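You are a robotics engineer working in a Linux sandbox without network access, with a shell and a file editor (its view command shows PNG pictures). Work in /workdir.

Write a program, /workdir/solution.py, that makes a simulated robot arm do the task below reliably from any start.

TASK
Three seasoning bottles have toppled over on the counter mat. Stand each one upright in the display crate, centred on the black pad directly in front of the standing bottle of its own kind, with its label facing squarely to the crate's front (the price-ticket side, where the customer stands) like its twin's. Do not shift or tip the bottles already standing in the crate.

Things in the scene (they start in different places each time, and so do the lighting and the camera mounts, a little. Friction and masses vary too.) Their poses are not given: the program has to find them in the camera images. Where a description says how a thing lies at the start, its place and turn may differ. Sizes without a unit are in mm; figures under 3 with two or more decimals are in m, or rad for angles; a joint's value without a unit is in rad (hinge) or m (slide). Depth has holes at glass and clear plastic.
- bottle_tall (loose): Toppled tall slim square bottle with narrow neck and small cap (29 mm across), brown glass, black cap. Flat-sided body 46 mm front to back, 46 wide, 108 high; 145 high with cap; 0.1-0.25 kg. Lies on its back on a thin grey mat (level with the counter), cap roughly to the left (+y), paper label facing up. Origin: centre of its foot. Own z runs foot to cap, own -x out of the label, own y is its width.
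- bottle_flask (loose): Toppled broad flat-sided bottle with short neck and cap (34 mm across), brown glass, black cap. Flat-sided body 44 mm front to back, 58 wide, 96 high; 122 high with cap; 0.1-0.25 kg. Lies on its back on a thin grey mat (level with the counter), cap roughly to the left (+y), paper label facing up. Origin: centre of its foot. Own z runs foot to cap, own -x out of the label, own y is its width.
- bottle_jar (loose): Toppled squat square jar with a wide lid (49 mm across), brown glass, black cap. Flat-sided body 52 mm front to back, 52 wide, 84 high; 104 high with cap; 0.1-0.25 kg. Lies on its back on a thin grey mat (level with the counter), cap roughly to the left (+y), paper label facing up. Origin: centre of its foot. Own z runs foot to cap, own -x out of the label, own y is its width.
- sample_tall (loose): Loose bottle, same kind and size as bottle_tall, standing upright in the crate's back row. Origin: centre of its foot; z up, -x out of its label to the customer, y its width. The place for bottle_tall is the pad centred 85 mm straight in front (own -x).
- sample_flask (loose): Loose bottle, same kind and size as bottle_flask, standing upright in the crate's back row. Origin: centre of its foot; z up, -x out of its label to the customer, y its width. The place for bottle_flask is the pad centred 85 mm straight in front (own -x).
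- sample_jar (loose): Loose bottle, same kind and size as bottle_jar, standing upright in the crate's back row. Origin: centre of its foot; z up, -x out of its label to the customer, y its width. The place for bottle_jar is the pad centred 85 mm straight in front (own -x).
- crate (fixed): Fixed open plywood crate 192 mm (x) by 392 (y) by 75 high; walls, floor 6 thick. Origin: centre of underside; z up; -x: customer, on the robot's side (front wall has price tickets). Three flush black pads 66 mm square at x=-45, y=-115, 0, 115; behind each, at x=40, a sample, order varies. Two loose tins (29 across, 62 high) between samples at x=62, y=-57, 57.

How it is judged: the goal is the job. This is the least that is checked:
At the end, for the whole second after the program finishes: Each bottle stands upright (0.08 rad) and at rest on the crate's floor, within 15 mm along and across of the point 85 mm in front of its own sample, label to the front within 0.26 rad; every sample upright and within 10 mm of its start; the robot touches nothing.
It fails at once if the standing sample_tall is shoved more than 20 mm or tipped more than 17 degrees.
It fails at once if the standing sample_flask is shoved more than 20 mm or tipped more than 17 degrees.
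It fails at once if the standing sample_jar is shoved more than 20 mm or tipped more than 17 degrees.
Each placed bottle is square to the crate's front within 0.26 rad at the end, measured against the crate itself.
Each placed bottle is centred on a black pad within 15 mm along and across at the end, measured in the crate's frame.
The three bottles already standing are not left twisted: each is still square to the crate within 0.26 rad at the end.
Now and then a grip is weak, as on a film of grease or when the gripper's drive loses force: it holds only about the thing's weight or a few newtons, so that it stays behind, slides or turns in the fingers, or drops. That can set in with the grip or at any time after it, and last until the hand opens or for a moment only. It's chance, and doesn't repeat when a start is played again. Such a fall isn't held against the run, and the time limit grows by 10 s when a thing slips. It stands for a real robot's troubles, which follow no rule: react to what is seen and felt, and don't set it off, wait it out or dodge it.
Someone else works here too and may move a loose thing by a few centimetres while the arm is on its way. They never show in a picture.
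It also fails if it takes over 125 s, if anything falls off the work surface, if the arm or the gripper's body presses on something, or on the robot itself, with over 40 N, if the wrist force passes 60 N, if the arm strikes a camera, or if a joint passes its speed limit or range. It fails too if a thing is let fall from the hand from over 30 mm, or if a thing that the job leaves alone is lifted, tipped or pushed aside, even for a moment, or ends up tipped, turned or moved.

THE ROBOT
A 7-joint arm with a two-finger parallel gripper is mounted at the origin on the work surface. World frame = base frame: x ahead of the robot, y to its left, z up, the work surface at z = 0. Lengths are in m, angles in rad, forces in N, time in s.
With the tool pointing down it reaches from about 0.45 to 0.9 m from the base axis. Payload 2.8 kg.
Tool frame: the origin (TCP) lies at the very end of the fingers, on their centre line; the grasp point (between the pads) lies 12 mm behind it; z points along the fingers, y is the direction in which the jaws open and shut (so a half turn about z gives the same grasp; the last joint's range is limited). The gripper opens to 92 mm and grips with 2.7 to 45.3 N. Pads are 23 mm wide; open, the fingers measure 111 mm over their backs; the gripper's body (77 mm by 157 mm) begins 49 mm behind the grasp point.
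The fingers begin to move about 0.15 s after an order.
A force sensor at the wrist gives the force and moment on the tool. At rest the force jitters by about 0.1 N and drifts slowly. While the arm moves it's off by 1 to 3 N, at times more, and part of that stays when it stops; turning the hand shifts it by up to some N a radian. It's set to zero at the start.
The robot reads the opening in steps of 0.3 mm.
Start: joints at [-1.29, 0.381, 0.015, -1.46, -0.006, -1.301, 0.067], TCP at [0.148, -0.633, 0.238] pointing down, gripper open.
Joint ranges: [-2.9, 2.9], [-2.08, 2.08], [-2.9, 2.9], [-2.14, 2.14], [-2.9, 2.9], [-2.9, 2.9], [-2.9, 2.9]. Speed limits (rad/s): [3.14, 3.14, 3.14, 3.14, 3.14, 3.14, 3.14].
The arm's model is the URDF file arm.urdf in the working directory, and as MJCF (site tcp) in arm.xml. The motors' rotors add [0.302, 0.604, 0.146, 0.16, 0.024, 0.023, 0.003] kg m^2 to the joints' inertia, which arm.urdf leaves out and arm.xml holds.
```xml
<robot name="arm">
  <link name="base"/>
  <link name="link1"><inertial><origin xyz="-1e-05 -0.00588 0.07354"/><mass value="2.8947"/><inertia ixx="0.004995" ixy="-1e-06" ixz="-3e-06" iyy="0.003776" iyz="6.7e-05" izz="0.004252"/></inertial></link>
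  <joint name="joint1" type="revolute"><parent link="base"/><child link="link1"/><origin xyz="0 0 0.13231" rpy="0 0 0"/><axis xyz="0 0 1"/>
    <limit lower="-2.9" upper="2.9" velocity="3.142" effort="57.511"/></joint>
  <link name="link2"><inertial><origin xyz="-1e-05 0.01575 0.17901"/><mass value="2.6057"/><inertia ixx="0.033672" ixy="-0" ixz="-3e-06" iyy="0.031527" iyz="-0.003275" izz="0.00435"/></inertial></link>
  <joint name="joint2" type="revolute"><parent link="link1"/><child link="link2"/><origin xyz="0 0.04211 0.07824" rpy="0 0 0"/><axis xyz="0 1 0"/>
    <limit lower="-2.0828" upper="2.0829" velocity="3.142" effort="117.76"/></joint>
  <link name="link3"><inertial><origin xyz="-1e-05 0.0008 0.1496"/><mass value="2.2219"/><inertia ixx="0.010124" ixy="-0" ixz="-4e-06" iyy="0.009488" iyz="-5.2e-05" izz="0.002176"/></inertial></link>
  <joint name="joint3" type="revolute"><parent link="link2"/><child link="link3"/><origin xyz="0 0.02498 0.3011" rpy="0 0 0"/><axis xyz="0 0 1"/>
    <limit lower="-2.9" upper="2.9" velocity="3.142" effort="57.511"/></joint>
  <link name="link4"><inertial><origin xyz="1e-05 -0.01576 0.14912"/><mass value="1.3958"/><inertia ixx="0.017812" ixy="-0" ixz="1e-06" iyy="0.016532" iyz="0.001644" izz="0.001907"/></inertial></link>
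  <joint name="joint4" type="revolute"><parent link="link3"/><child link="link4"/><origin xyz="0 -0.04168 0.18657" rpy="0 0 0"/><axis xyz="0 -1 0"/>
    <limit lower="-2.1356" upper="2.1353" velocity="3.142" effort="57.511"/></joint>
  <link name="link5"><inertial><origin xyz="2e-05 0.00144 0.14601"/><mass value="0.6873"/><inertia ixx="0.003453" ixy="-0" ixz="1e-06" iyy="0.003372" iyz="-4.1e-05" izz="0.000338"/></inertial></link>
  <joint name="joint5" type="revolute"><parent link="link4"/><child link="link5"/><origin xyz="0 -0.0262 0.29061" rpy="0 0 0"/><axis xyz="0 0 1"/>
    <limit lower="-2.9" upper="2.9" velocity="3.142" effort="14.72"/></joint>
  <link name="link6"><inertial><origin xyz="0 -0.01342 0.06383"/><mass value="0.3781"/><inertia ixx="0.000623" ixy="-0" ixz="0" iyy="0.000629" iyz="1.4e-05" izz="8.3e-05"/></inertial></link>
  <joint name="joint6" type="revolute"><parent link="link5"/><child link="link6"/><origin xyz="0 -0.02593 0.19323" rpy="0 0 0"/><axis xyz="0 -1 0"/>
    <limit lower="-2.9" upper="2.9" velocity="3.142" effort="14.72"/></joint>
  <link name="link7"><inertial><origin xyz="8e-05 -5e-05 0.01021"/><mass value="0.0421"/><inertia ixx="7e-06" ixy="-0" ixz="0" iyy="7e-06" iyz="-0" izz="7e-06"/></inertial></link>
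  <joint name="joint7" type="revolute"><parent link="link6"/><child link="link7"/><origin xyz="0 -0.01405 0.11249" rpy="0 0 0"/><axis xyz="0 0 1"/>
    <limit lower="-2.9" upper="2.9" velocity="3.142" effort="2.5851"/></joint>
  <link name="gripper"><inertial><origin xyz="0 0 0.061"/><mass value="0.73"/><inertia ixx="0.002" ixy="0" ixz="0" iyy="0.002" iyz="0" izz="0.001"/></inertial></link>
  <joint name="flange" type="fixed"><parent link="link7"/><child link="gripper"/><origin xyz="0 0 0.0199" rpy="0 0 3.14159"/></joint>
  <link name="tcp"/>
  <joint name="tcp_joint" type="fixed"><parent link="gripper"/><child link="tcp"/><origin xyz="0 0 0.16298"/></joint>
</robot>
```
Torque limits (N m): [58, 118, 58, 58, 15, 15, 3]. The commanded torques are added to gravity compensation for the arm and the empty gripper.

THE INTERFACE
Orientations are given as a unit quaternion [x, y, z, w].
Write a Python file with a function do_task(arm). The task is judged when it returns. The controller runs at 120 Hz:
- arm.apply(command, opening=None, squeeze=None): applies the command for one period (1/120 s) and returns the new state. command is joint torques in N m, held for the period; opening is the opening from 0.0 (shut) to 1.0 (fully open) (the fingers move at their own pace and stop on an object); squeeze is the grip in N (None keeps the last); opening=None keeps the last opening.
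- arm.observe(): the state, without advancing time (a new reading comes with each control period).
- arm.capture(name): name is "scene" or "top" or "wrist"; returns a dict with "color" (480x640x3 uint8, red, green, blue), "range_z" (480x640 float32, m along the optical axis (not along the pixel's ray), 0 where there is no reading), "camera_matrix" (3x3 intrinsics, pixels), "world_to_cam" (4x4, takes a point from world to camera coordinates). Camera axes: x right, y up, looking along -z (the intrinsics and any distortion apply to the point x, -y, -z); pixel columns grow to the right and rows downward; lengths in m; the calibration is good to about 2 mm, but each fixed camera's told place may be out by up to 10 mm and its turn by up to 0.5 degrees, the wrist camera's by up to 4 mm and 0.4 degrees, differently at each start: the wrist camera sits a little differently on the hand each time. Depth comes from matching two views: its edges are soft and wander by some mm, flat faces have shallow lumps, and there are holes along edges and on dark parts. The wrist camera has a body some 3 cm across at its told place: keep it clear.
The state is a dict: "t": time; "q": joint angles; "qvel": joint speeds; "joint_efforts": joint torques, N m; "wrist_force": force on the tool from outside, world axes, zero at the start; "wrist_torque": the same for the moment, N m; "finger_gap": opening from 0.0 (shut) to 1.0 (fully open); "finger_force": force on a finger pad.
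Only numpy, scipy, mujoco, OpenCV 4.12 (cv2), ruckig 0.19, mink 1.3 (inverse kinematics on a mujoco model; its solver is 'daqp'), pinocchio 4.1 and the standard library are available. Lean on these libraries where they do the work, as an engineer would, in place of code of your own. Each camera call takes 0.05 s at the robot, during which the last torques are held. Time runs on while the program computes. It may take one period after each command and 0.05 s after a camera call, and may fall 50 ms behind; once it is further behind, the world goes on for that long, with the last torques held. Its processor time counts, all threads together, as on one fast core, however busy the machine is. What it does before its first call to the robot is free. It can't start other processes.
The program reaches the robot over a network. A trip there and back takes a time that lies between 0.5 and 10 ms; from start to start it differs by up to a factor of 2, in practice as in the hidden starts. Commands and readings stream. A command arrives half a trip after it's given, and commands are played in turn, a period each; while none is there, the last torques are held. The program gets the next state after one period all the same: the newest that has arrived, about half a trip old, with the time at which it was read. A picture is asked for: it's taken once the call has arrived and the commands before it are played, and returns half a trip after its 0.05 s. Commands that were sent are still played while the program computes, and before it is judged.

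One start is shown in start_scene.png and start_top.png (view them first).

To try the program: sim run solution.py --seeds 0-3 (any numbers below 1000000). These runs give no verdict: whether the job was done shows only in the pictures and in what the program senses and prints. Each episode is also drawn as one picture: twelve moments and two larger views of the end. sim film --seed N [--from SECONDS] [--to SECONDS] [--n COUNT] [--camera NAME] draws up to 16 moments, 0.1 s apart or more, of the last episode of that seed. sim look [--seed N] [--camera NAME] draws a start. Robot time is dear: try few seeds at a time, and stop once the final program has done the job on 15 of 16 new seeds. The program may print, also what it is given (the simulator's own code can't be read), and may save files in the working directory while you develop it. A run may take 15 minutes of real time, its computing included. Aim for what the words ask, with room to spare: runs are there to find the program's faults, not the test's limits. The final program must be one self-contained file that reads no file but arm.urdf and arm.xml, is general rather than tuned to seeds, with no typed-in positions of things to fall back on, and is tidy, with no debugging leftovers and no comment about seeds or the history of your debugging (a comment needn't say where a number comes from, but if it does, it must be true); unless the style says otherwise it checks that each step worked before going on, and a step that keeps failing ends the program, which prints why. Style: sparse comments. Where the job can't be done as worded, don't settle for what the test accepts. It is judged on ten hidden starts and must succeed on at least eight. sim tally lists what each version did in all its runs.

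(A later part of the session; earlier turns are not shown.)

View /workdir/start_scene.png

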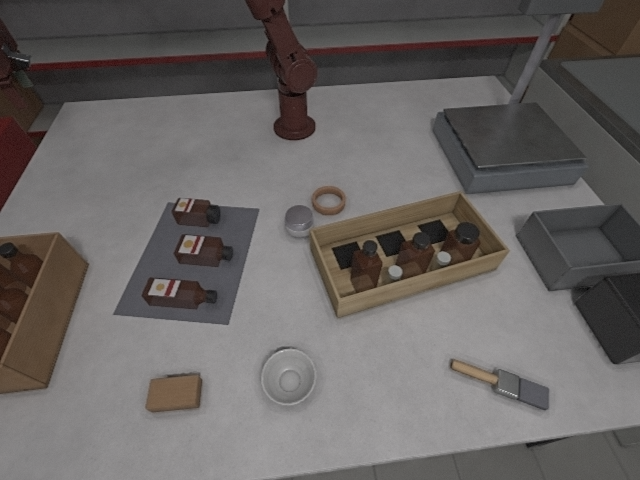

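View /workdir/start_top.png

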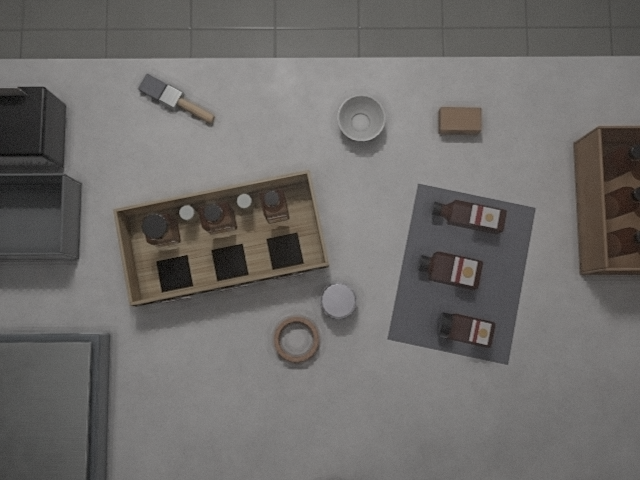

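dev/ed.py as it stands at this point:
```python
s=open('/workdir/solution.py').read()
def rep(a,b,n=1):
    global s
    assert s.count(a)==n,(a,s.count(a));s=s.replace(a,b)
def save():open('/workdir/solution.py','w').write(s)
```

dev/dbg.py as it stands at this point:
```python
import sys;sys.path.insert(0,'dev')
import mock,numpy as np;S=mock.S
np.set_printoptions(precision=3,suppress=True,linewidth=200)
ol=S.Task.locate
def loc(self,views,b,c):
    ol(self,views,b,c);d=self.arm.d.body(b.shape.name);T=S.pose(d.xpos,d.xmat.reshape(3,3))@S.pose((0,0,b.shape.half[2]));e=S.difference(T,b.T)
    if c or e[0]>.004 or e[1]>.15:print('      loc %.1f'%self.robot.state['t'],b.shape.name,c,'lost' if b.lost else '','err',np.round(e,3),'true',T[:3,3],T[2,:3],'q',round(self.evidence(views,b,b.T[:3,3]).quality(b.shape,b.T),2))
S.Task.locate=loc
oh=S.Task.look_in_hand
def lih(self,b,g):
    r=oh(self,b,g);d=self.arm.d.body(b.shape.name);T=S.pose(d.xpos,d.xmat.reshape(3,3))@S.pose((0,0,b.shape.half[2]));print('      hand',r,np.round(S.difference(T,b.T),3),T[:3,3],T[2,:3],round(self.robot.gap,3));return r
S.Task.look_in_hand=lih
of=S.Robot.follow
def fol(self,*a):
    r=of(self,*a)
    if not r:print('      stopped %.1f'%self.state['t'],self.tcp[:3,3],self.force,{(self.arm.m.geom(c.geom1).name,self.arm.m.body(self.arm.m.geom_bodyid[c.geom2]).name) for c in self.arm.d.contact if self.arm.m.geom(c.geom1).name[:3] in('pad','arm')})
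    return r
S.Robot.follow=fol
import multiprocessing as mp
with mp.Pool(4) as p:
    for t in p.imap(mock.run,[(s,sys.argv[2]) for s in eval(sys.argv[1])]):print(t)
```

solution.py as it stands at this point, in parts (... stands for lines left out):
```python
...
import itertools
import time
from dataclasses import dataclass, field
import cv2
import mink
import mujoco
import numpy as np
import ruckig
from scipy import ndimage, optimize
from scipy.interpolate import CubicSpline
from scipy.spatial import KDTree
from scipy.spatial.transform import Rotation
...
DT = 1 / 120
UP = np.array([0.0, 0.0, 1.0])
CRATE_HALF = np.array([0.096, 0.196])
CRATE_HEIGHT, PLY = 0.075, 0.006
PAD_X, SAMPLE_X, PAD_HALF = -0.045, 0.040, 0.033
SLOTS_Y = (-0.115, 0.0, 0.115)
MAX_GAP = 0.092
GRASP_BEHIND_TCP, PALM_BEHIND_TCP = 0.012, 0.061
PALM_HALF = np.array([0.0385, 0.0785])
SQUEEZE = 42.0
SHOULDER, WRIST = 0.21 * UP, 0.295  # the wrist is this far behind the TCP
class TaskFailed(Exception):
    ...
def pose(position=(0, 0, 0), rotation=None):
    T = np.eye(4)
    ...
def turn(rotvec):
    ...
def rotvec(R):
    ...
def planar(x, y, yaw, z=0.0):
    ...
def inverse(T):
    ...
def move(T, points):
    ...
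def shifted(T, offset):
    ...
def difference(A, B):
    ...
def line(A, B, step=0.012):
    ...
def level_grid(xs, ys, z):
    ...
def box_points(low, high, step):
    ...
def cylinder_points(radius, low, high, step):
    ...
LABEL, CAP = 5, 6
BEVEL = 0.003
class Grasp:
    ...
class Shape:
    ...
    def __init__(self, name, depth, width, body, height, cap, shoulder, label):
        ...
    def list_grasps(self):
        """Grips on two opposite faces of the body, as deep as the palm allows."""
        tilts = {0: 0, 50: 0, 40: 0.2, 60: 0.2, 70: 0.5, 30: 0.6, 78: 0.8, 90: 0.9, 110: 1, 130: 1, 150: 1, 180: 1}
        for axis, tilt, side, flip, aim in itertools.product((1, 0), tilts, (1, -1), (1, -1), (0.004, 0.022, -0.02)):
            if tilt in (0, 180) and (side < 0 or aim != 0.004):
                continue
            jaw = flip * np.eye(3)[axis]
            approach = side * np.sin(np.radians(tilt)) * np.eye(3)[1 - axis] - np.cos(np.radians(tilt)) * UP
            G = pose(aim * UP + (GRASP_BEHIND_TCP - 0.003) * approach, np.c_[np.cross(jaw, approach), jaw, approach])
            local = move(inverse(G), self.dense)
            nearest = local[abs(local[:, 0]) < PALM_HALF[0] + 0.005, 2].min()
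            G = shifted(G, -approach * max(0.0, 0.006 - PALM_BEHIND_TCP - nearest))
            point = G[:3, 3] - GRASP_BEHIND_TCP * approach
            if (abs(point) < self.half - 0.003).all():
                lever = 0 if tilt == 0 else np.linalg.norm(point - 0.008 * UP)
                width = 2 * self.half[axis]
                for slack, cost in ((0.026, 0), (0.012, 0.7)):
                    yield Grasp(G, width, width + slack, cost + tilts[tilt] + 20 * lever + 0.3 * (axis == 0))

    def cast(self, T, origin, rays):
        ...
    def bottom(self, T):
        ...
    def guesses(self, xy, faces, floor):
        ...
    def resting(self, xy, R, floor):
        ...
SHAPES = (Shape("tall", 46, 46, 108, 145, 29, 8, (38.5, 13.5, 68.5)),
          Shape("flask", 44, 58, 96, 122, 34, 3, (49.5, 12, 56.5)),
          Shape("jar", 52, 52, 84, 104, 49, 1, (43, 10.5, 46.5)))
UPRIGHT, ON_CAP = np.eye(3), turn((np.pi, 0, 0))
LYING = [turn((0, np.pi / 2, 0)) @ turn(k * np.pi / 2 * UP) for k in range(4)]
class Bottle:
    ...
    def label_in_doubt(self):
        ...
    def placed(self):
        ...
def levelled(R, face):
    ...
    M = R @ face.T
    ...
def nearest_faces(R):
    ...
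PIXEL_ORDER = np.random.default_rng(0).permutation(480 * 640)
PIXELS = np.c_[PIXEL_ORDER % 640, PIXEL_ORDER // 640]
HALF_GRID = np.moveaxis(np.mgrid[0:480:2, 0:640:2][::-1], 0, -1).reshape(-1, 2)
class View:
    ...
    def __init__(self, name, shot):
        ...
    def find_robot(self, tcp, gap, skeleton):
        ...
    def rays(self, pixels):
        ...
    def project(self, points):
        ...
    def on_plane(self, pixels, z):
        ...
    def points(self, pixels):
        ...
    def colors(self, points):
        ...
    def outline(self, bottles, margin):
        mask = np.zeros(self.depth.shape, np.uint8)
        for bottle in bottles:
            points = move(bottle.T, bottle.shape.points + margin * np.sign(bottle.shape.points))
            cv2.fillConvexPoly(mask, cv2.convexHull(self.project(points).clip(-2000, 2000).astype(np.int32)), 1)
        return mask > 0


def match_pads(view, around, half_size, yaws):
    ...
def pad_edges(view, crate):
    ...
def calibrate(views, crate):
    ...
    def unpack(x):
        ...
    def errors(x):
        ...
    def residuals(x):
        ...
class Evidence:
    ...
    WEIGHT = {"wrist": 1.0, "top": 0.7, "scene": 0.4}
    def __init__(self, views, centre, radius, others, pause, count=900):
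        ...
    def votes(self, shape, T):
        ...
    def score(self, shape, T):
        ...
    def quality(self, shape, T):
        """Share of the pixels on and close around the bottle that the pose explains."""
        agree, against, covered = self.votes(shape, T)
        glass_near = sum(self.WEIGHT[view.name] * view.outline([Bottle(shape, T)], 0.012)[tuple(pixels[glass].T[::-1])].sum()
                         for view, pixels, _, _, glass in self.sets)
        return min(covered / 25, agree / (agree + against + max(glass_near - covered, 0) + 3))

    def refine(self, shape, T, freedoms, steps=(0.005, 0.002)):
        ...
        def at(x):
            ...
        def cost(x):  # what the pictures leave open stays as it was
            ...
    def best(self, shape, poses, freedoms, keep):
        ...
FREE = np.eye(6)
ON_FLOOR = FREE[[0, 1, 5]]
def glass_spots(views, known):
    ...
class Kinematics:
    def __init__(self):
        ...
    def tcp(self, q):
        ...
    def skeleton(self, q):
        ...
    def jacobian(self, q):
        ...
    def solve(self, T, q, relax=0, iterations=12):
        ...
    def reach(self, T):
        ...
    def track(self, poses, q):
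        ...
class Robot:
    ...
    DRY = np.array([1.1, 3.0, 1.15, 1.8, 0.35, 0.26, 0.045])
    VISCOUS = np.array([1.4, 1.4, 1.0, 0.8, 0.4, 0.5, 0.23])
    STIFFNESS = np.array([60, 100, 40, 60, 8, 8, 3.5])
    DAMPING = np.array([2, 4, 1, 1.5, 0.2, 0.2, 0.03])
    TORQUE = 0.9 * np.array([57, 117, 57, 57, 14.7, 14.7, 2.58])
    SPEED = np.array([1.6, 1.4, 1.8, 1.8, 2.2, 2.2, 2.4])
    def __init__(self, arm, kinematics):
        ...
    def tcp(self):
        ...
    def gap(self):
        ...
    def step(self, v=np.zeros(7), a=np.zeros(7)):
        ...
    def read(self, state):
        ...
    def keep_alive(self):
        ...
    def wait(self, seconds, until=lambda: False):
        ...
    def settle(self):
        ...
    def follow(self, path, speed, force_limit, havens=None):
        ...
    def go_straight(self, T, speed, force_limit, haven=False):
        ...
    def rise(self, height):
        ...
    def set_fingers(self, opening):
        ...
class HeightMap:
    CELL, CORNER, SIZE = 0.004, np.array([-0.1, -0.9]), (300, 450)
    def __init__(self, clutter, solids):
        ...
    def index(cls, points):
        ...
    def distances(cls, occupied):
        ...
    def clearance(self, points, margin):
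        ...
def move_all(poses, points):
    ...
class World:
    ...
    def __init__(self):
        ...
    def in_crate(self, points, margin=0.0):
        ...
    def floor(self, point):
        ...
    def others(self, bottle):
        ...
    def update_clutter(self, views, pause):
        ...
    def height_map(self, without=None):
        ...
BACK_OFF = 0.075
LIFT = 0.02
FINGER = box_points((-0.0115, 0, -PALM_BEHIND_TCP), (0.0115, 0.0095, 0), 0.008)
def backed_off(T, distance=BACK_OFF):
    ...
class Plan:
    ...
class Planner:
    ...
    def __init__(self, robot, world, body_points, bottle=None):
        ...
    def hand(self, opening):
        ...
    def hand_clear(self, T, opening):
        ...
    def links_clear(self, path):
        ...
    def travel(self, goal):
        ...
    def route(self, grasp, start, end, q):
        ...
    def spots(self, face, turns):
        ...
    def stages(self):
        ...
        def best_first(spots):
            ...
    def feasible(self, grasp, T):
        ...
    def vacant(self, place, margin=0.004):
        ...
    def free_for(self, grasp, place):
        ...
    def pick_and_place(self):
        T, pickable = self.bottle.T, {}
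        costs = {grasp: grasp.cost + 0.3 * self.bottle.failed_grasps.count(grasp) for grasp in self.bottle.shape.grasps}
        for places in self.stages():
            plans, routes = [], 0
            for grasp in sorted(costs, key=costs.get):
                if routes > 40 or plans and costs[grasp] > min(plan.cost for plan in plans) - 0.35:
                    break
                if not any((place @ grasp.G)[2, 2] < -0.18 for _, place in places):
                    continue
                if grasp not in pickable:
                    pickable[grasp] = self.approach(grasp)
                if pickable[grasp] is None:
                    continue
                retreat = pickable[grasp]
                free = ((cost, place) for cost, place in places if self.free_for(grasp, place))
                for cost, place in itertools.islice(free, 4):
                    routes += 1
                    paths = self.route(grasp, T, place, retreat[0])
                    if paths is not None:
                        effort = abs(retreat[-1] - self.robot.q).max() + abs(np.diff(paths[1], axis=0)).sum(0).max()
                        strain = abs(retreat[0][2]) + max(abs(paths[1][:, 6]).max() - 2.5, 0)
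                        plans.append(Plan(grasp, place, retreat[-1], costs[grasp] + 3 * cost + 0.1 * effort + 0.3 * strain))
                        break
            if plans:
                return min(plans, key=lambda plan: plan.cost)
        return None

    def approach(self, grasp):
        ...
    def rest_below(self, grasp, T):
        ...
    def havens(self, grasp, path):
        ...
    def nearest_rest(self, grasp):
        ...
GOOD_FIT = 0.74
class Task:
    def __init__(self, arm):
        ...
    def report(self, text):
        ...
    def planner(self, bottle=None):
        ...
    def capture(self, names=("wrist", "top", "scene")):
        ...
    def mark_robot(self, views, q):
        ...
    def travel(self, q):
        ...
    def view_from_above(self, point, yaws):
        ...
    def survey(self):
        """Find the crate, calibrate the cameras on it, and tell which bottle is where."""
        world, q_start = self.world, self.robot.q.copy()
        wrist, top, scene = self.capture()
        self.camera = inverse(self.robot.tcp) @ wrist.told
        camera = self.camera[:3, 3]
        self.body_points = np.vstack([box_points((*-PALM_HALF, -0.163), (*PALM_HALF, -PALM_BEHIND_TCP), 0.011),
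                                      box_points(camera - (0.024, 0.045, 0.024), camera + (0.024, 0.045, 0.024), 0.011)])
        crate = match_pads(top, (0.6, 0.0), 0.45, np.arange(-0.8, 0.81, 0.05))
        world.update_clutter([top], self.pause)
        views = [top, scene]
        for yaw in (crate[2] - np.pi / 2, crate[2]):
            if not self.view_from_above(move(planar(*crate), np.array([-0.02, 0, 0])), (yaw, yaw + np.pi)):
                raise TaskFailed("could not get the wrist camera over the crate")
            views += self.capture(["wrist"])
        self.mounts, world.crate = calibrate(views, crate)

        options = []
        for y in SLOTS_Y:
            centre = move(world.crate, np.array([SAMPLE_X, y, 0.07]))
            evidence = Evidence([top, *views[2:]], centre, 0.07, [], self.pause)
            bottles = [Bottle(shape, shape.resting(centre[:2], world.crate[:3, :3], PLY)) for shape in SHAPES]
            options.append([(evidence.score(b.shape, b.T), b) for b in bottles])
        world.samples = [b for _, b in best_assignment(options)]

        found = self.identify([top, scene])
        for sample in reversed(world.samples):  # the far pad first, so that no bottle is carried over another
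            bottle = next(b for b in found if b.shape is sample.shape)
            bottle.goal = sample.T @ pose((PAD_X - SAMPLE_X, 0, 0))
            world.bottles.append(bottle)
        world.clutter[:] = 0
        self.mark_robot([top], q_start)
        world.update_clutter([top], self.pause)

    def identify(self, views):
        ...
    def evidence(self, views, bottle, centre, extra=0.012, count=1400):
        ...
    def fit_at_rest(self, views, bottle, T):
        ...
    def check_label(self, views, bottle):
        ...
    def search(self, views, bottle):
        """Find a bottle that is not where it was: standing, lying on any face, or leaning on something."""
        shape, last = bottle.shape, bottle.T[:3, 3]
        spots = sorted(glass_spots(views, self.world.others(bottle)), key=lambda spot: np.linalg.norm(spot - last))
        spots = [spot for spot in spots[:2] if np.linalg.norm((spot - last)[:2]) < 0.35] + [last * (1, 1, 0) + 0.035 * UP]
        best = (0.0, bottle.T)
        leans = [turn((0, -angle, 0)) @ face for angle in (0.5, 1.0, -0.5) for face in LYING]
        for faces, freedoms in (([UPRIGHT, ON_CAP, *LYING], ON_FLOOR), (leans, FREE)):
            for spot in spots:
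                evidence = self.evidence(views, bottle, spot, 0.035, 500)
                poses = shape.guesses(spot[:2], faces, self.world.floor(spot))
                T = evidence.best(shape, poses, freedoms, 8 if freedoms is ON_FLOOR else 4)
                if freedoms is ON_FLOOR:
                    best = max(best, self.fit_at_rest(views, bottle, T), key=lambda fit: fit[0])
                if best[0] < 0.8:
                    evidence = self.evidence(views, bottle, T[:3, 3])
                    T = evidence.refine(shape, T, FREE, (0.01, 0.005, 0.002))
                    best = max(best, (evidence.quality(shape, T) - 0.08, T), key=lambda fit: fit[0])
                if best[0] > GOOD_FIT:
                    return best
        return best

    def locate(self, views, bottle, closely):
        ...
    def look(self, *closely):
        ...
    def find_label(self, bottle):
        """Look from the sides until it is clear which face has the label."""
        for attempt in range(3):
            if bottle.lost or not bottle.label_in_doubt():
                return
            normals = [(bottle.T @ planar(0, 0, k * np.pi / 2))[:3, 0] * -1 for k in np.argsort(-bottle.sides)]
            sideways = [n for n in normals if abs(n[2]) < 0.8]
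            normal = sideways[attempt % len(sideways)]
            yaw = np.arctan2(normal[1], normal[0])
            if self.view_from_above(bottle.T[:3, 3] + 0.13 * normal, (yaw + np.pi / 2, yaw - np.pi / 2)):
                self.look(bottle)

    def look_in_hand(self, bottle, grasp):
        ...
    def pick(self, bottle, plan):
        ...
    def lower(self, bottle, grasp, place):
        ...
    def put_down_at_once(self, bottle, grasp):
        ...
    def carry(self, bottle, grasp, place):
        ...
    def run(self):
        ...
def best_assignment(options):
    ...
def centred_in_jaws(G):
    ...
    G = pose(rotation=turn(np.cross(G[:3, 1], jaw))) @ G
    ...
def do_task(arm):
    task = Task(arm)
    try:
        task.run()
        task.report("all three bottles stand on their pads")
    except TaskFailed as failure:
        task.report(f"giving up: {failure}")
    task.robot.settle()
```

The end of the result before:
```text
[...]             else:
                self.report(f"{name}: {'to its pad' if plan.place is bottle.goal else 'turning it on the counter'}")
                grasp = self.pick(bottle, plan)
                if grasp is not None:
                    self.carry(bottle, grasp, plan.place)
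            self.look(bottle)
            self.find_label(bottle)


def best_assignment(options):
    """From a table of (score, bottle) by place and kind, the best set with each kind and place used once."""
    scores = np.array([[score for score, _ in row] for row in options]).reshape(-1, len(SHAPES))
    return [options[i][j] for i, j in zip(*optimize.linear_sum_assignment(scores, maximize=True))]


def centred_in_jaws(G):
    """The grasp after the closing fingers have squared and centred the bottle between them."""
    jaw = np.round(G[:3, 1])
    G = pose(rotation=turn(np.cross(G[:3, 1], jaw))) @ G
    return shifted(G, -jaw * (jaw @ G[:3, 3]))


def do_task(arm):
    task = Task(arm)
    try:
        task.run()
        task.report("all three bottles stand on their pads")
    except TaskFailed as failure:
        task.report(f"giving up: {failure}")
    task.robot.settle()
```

```bash
cd /workdir; cat > dev/e7.py <<'E'
from ed import *
rep('''            cv2.fillConvexPoly(mask, cv2.convexHull(self.project(points).clip(-2000, 2000).astype(np.int32)), 1)
''','''            points = points[(points - self.T[:3, 3]) @ self.T[:3, 2] > 0.02]
            if len(points):
                cv2.fillConvexPoly(mask, cv2.convexHull(self.project(points).astype(np.int32)), 1)
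''')
rep('''        glass_near = sum(self.WEIGHT[view.name] * view.outline([Bottle(shape, T)], 0.012)[tuple(pixels[glass].T[::-1])].sum()
                         for view, pixels, _, _, glass in self.sets)
''','''        glass_near = 0.0
        for view, pixels, _, _, glass in self.sets:
            near = view.outline([Bottle(shape, T)], 0.012)
            glass_near += self.WEIGHT[view.name] * near[pixels[glass, 1], pixels[glass, 0]].sum()
''')
rep('''                        plans.append(Plan(grasp, place, retreat[-1], costs[grasp] + 3 * cost + 0.1 * effort + 0.3 * strain))
''','''                        total = costs[grasp] + 3 * cost + 0.1 * effort + 0.3 * strain
                        plans.append(Plan(grasp, place, retreat[-1], total))
''')
rep('''        camera = self.camera[:3, 3]
''','''        lens, housing = self.camera[:3, 3], np.array([0.024, 0.045, 0.024])
''')
rep("box_points(camera - (0.024, 0.045, 0.024), camera + (0.024, 0.045, 0.024), 0.011)","box_points(lens - housing, lens + housing, 0.011)")
rep('''< 0.35] + [last * (1, 1, 0) + 0.035 * UP]
''','''< 0.35]
        spots.append(np.array([*last[:2], 0.035]))
''')
rep("[(bottle.T @ planar(0, 0, k * np.pi / 2))[:3, 0] * -1 for","[-(bottle.T @ planar(0, 0, k * np.pi / 2))[:3, 0] for")
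rep('''        task.report("all three bottles stand on their pads")
''','''        task.report("all three bottles stand on their pads")
        for bottle in task.world.bottles:
            if bottle.label_in_doubt():
                task.report(f"{bottle.shape.name}: could not confirm that its label faces the front")
''')
rep('''        tilts = {0: 0, 50: 0,''','''        # Cost by the angle in degrees between the fingers and the bottle's axis.
        tilts = {0: 0, 50: 0,''')
save()
E
cd dev; python3 e7.py; cd ..; awk 'length>120{print FNR}' solution.py; python3 dev/mock.py "list(range(400,432))+[349,311,331,138]" smd > dev/m.txt; grep -E '==|fast|Trace|confirm' dev/m.txt | grep -vE 'OK t=[678].* v=2.[34].* F=[1-3]?. set\(\)'; grep -c 'OK t' dev/m.txt
```

```text
== 411 FAIL t=77 mm=[ 1.4  2.2 23.4] rad=[0.02 0.03 0.4 ] v=2.41 F=7 {'touch jar/gripper'}
== 418 OK t=63 mm=[0.2 0.1 0.5] rad=[0.   0.01 0.01] v=2.39 F=6 {'touch jar/gripper'}
== 426 FAIL t=67 mm=[345.1 486.3 217.7] rad=[2.13 2.14 0.03] v=2.39 F=5 set()
== 429 FAIL t=42 mm=[  2.1 534.9 627.2] rad=[0.01 2.11 2.11] v=2.41 F=7 set()
== 349 FAIL t=75 mm=[4.154e+02 2.000e-01 2.956e+02] rad=[0.63 0.01 1.57] v=2.41 F=16 set()
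== 331 OK t=74 mm=[2.4 0.3 2. ] rad=[0.01 0.01 0.  ] v=2.55 F=10 set()
== 138 OK t=64 mm=[0.8 0.2 2. ] rad=[0.02 0.01 0.01] v=2.39 F=7 {'touch tall/gripper'}
32
```

```bash
cd /workdir; for s in 411 426 429 349; do awk "/^== /{p=(\$2==$s)} p" dev/m.txt; done;  python3 dev/dbg.py "[411,426,429,349]" smd | grep -v 'err \[0.00.*q 0.9.xx' | awk '/^==/{n=0;p=0;print} />>> weak/{p=1} p&&n++<16'
```

```text
== 411 FAIL t=77 mm=[ 1.4  2.2 23.4] rad=[0.02 0.03 0.4 ] v=2.41 F=7 {'touch jar/gripper'}
   4.5 s  jar: turning it on the counter
   >>> moved jar 6.8
   >>> touch jar/gripper 7.1 [ 0.637 -0.211  0.05 ] [ 0.46  -0.073  0.025]
   7.5 s  jar: no sound grip
   8.6 s  jar: turning it on the counter
  16.4 s  jar: to its pad
   >>> weak 22.5 (np.int64(2), 2.9442567857745274, np.str_('grease'), 99, 0.38339153045207797) [0.49 0.21 0.14]
  23.2 s  jar: dropped
  27.0 s  tall: turning it on the counter
  36.3 s  tall: to its pad
  47.5 s  flask: turning it on the counter
  57.1 s  flask: to its pad
  66.2 s  jar: no way to grasp it, looking again
  67.7 s  jar: no way to grasp it, looking again
  69.3 s  jar: no way to grasp it, looking again
  71.5 s  jar: no way to grasp it, looking again
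  73.0 s  jar: no way to grasp it, looking again
  74.5 s  jar: no way to grasp it, looking again
  76.7 s  giving up: could not grasp the jar bottle
== 426 FAIL t=67 mm=[345.1 486.3 217.7] rad=[2.13 2.14 0.03] v=2.39 F=5 set()
   4.6 s  jar: turning it on the counter
   >>> moved tall 5.8
  13.8 s  jar: to its pad
   >>> weak 20.3 (np.int64(2), 2.911969293513023, np.str_('grease'), 99, 0.08696427540810737) [0.44 0.08 0.14]
  20.9 s  jar: dropped
  24.2 s  jar: to its pad
  27.5 s  jar: no sound grip
  30.3 s  jar: to its pad
  33.5 s  jar: no sound grip
  36.3 s  jar: to its pad
  39.5 s  jar: no sound grip
  42.4 s  jar: to its pad
  45.6 s  jar: no sound grip
  48.4 s  jar: to its pad
  51.7 s  jar: no sound grip
  54.5 s  jar: to its pad
  57.7 s  jar: no sound grip
  60.6 s  jar: to its pad
  63.8 s  jar: no sound grip
  66.7 s  giving up: could not place the jar bottle
== 429 FAIL t=42 mm=[  2.1 534.9 627.2] rad=[0.01 2.11 2.11] v=2.41 F=7 set()
   4.6 s  jar: turning it on the counter
   >>> moved flask 5.7
   >>> moved jar 5.7
   6.7 s  jar: the scene has changed
   7.2 s  tall: turning it on the counter
  16.1 s  tall: to its pad
  26.1 s  flask: no way to grasp it, looking again
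  27.7 s  flask: no way to grasp it, looking again
  29.3 s  flask: no way to grasp it, looking again
  31.5 s  flask: no way to grasp it, looking again
  33.1 s  flask: no way to grasp it, looking again
  34.7 s  flask: no way to grasp it, looking again
  37.0 s  flask: no way to grasp it, looking again
  38.6 s  flask: no way to grasp it, looking again
  40.2 s  flask: no way to grasp it, looking again
  42.4 s  giving up: could not grasp the flask bottle
== 349 FAIL t=75 mm=[4.154e+02 2.000e-01 2.956e+02] rad=[0.63 0.01 1.57] v=2.41 F=16 set()
   4.7 s  flask: turning it on the counter
   >>> moved flask 6.3
   6.8 s  flask: the scene has changed
   7.2 s  flask: turning it on the counter
  15.5 s  flask: to its pad
   >>> weak 21.1 (np.int64(2), 2.5155454794217182, np.str_('drive'), 99, 0.4079159847535375) [ 0.59 -0.    0.16]
  22.5 s  flask: slipping, putting it down
  24.9 s  flask: dropped
  26.5 s  tall: turning it on the counter
  35.8 s  tall: to its pad
  45.8 s  jar: turning it on the counter
  55.4 s  jar: no way to grasp it, looking again
  58.4 s  jar: no way to grasp it, looking again
  61.2 s  jar: no way to grasp it, looking again
  63.3 s  jar: no way to grasp it, looking again
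  65.3 s  jar: no way to grasp it, looking again
  68.1 s  jar: no way to grasp it, looking again
  70.2 s  jar: no way to grasp it, looking again
  72.2 s  jar: no way to grasp it, looking again
  75.0 s  giving up: could not grasp the jar bottle
== 411 OK t=66 mm=[0.6 0.1 4.2] rad=[0. 0. 0.] v=2.40 F=8 {'touch jar/gripper'}
   >>> weak 22.4 (np.int64(2), 2.9442567857745274, np.str_('grease'), 99, 0.38339153045207797) [0.53 0.18 0.08]
      hand held [0.021 0.002] [0.472 0.334 0.048] [0. 0. 1.] 0.052
      loc 26.1 jar True  err [0.    0.002] true [0.472 0.335 0.048] [0. 0. 1.] q 0.94
  26.2 s  tall: turning it on the counter
      loc 28.2 tall True  err [0.001 0.016] true [ 0.441 -0.292  0.023] [-1.  0. -0.] q 0.93
      loc 29.4 tall True  err [0.    0.008] true [ 0.441 -0.292  0.023] [-1.  0. -0.] q 0.89
      hand held [0.    0.006] [ 0.441 -0.291  0.043] [-1.    -0.001  0.001] 0.046
      hand held [0.001 0.004] [ 0.44  -0.291  0.076] [-0.001 -0.002  1.   ] 0.046
      stopped 33.9 [ 0.442 -0.286  0.054] [-0.421 -0.665 -0.506] {('pad1', 'tall'), ('pad0', 'tall')}
      loc 35.2 tall True  err [0.    0.004] true [ 0.44  -0.292  0.054] [-0.  0.  1.] q 0.95
  35.2 s  tall: to its pad
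      loc 37.0 tall True  err [0. 0.] true [ 0.44  -0.292  0.054] [-0.  0.  1.] q 0.95
      loc 38.2 tall True  err [0. 0.] true [ 0.44  -0.292  0.054] [0. 0. 1.] q 0.94
      hand held [0.    0.001] [ 0.44  -0.291  0.074] [ 0.002 -0.     1.   ] 0.046
      hand held [0.    0.002] [0.516 0.228 0.145] [0.    0.001 1.   ] 0.046
      stopped 44.9 [0.515 0.228 0.097] [-0.398  0.325  0.708] {('pad1', 'tall'), ('pad0', 'tall')}
== 426 OK t=76 mm=[0.4 2.2 0.6] rad=[0.   0.03 0.01] v=2.39 F=7 set()
   >>> weak 20.4 (np.int64(2), 2.911969293513023, np.str_('grease'), 99, 0.08696427540810737) [0.44 0.08 0.14]
      stopped 20.6 [0.469 0.139 0.145] [ 0.363  0.747 -0.151] set()
      hand gone [0.413 1.067] [0.461 0.129 0.042] [0. 0. 1.] 0.0
  21.0 s  jar: dropped
      loc 22.5 jar True  err [0.001 3.129] true [0.461 0.129 0.042] [0. 0. 1.] q 0.93
      loc 24.2 jar True  err [0.    3.128] true [0.461 0.129 0.042] [0. 0. 1.] q 0.97
      loc 26.6 jar True  err [0.    0.017] true [0.461 0.129 0.042] [0. 0. 1.] q 0.96
      loc 29.5 jar True  err [0.    0.003] true [0.461 0.129 0.042] [-0.  0.  1.] q 0.96
  29.6 s  jar: to its pad
      loc 30.7 jar True  err [0.    0.011] true [0.461 0.129 0.042] [-0.  0.  1.] q 0.94
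      loc 32.0 jar True  err [0.    0.007] true [0.461 0.129 0.042] [-0.  0.  1.] q 0.89
      hand held [0.    0.009] [0.46  0.13  0.062] [-0.001  0.004  1.   ] 0.052
      hand held [0.    0.009] [0.549 0.317 0.136] [0.    0.002 1.   ] 0.052
      stopped 37.1 [0.549 0.317 0.055] [-1.203  0.168  3.228] {('pad0', 'jar'), ('pad1', 'jar')}
      loc 38.3 jar True  err [0. 0.] true [0.549 0.317 0.048] [-0.  0.  1.] q 0.93
  38.4 s  flask: turning it on the counter
== 429 FAIL t=43 mm=[  1.9 534.9 627.2] rad=[0.   2.11 2.11] v=2.41 F=6 set()
== 349 FAIL t=75 mm=[415.7   0.4 294.1] rad=[0.63 0.01 1.57] v=2.41 F=12 set()
   >>> weak 20.9 (np.int64(2), 2.5155454794217182, np.str_('drive'), 99, 0.4079159847535375) [0.59 0.02 0.16]
      stopped 21.6 [0.565 0.095 0.143] [-0.457  1.423 -0.955] set()
      hand slipped [0.005 0.594] [0.574 0.071 0.103] [-0.078 -0.607  0.791] 0.065
  22.1 s  flask: slipping, putting it down
      stopped 23.8 [0.478 0.228 0.189] [-0.028  0.52  -0.345] set()
      hand gone [0.066 1.513] [0.568 0.088 0.035] [ 0. -1. -0.] 0.053
  24.6 s  flask: dropped
      loc 26.1 flask True  err [0.001 0.   ] true [0.568 0.088 0.035] [ 0. -1. -0.] q 0.96
  26.2 s  tall: turning it on the counter
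      loc 28.6 tall True  err [0.001 0.019] true [ 0.646 -0.23   0.023] [-1.  0. -0.] q 0.91
      loc 29.8 tall True  err [0.001 0.014] true [ 0.646 -0.23   0.023] [-1.  0. -0.] q 0.92
      hand held [0.    0.006] [ 0.647 -0.231  0.044] [-1.    -0.001 -0.003] 0.046
      hand held [0.001 0.002] [ 0.647 -0.229  0.075] [-0.001  0.002  1.   ] 0.046
      stopped 34.3 [ 0.648 -0.229  0.058] [ 0.26  -1.089  0.883] {('pad1', 'tall'), ('pad0', 'tall')}
      loc 35.6 tall True  err [0.    0.008] true [ 0.648 -0.229  0.054] [-0.  0.  1.] q 0.94
  35.7 s  tall: to its pad
```

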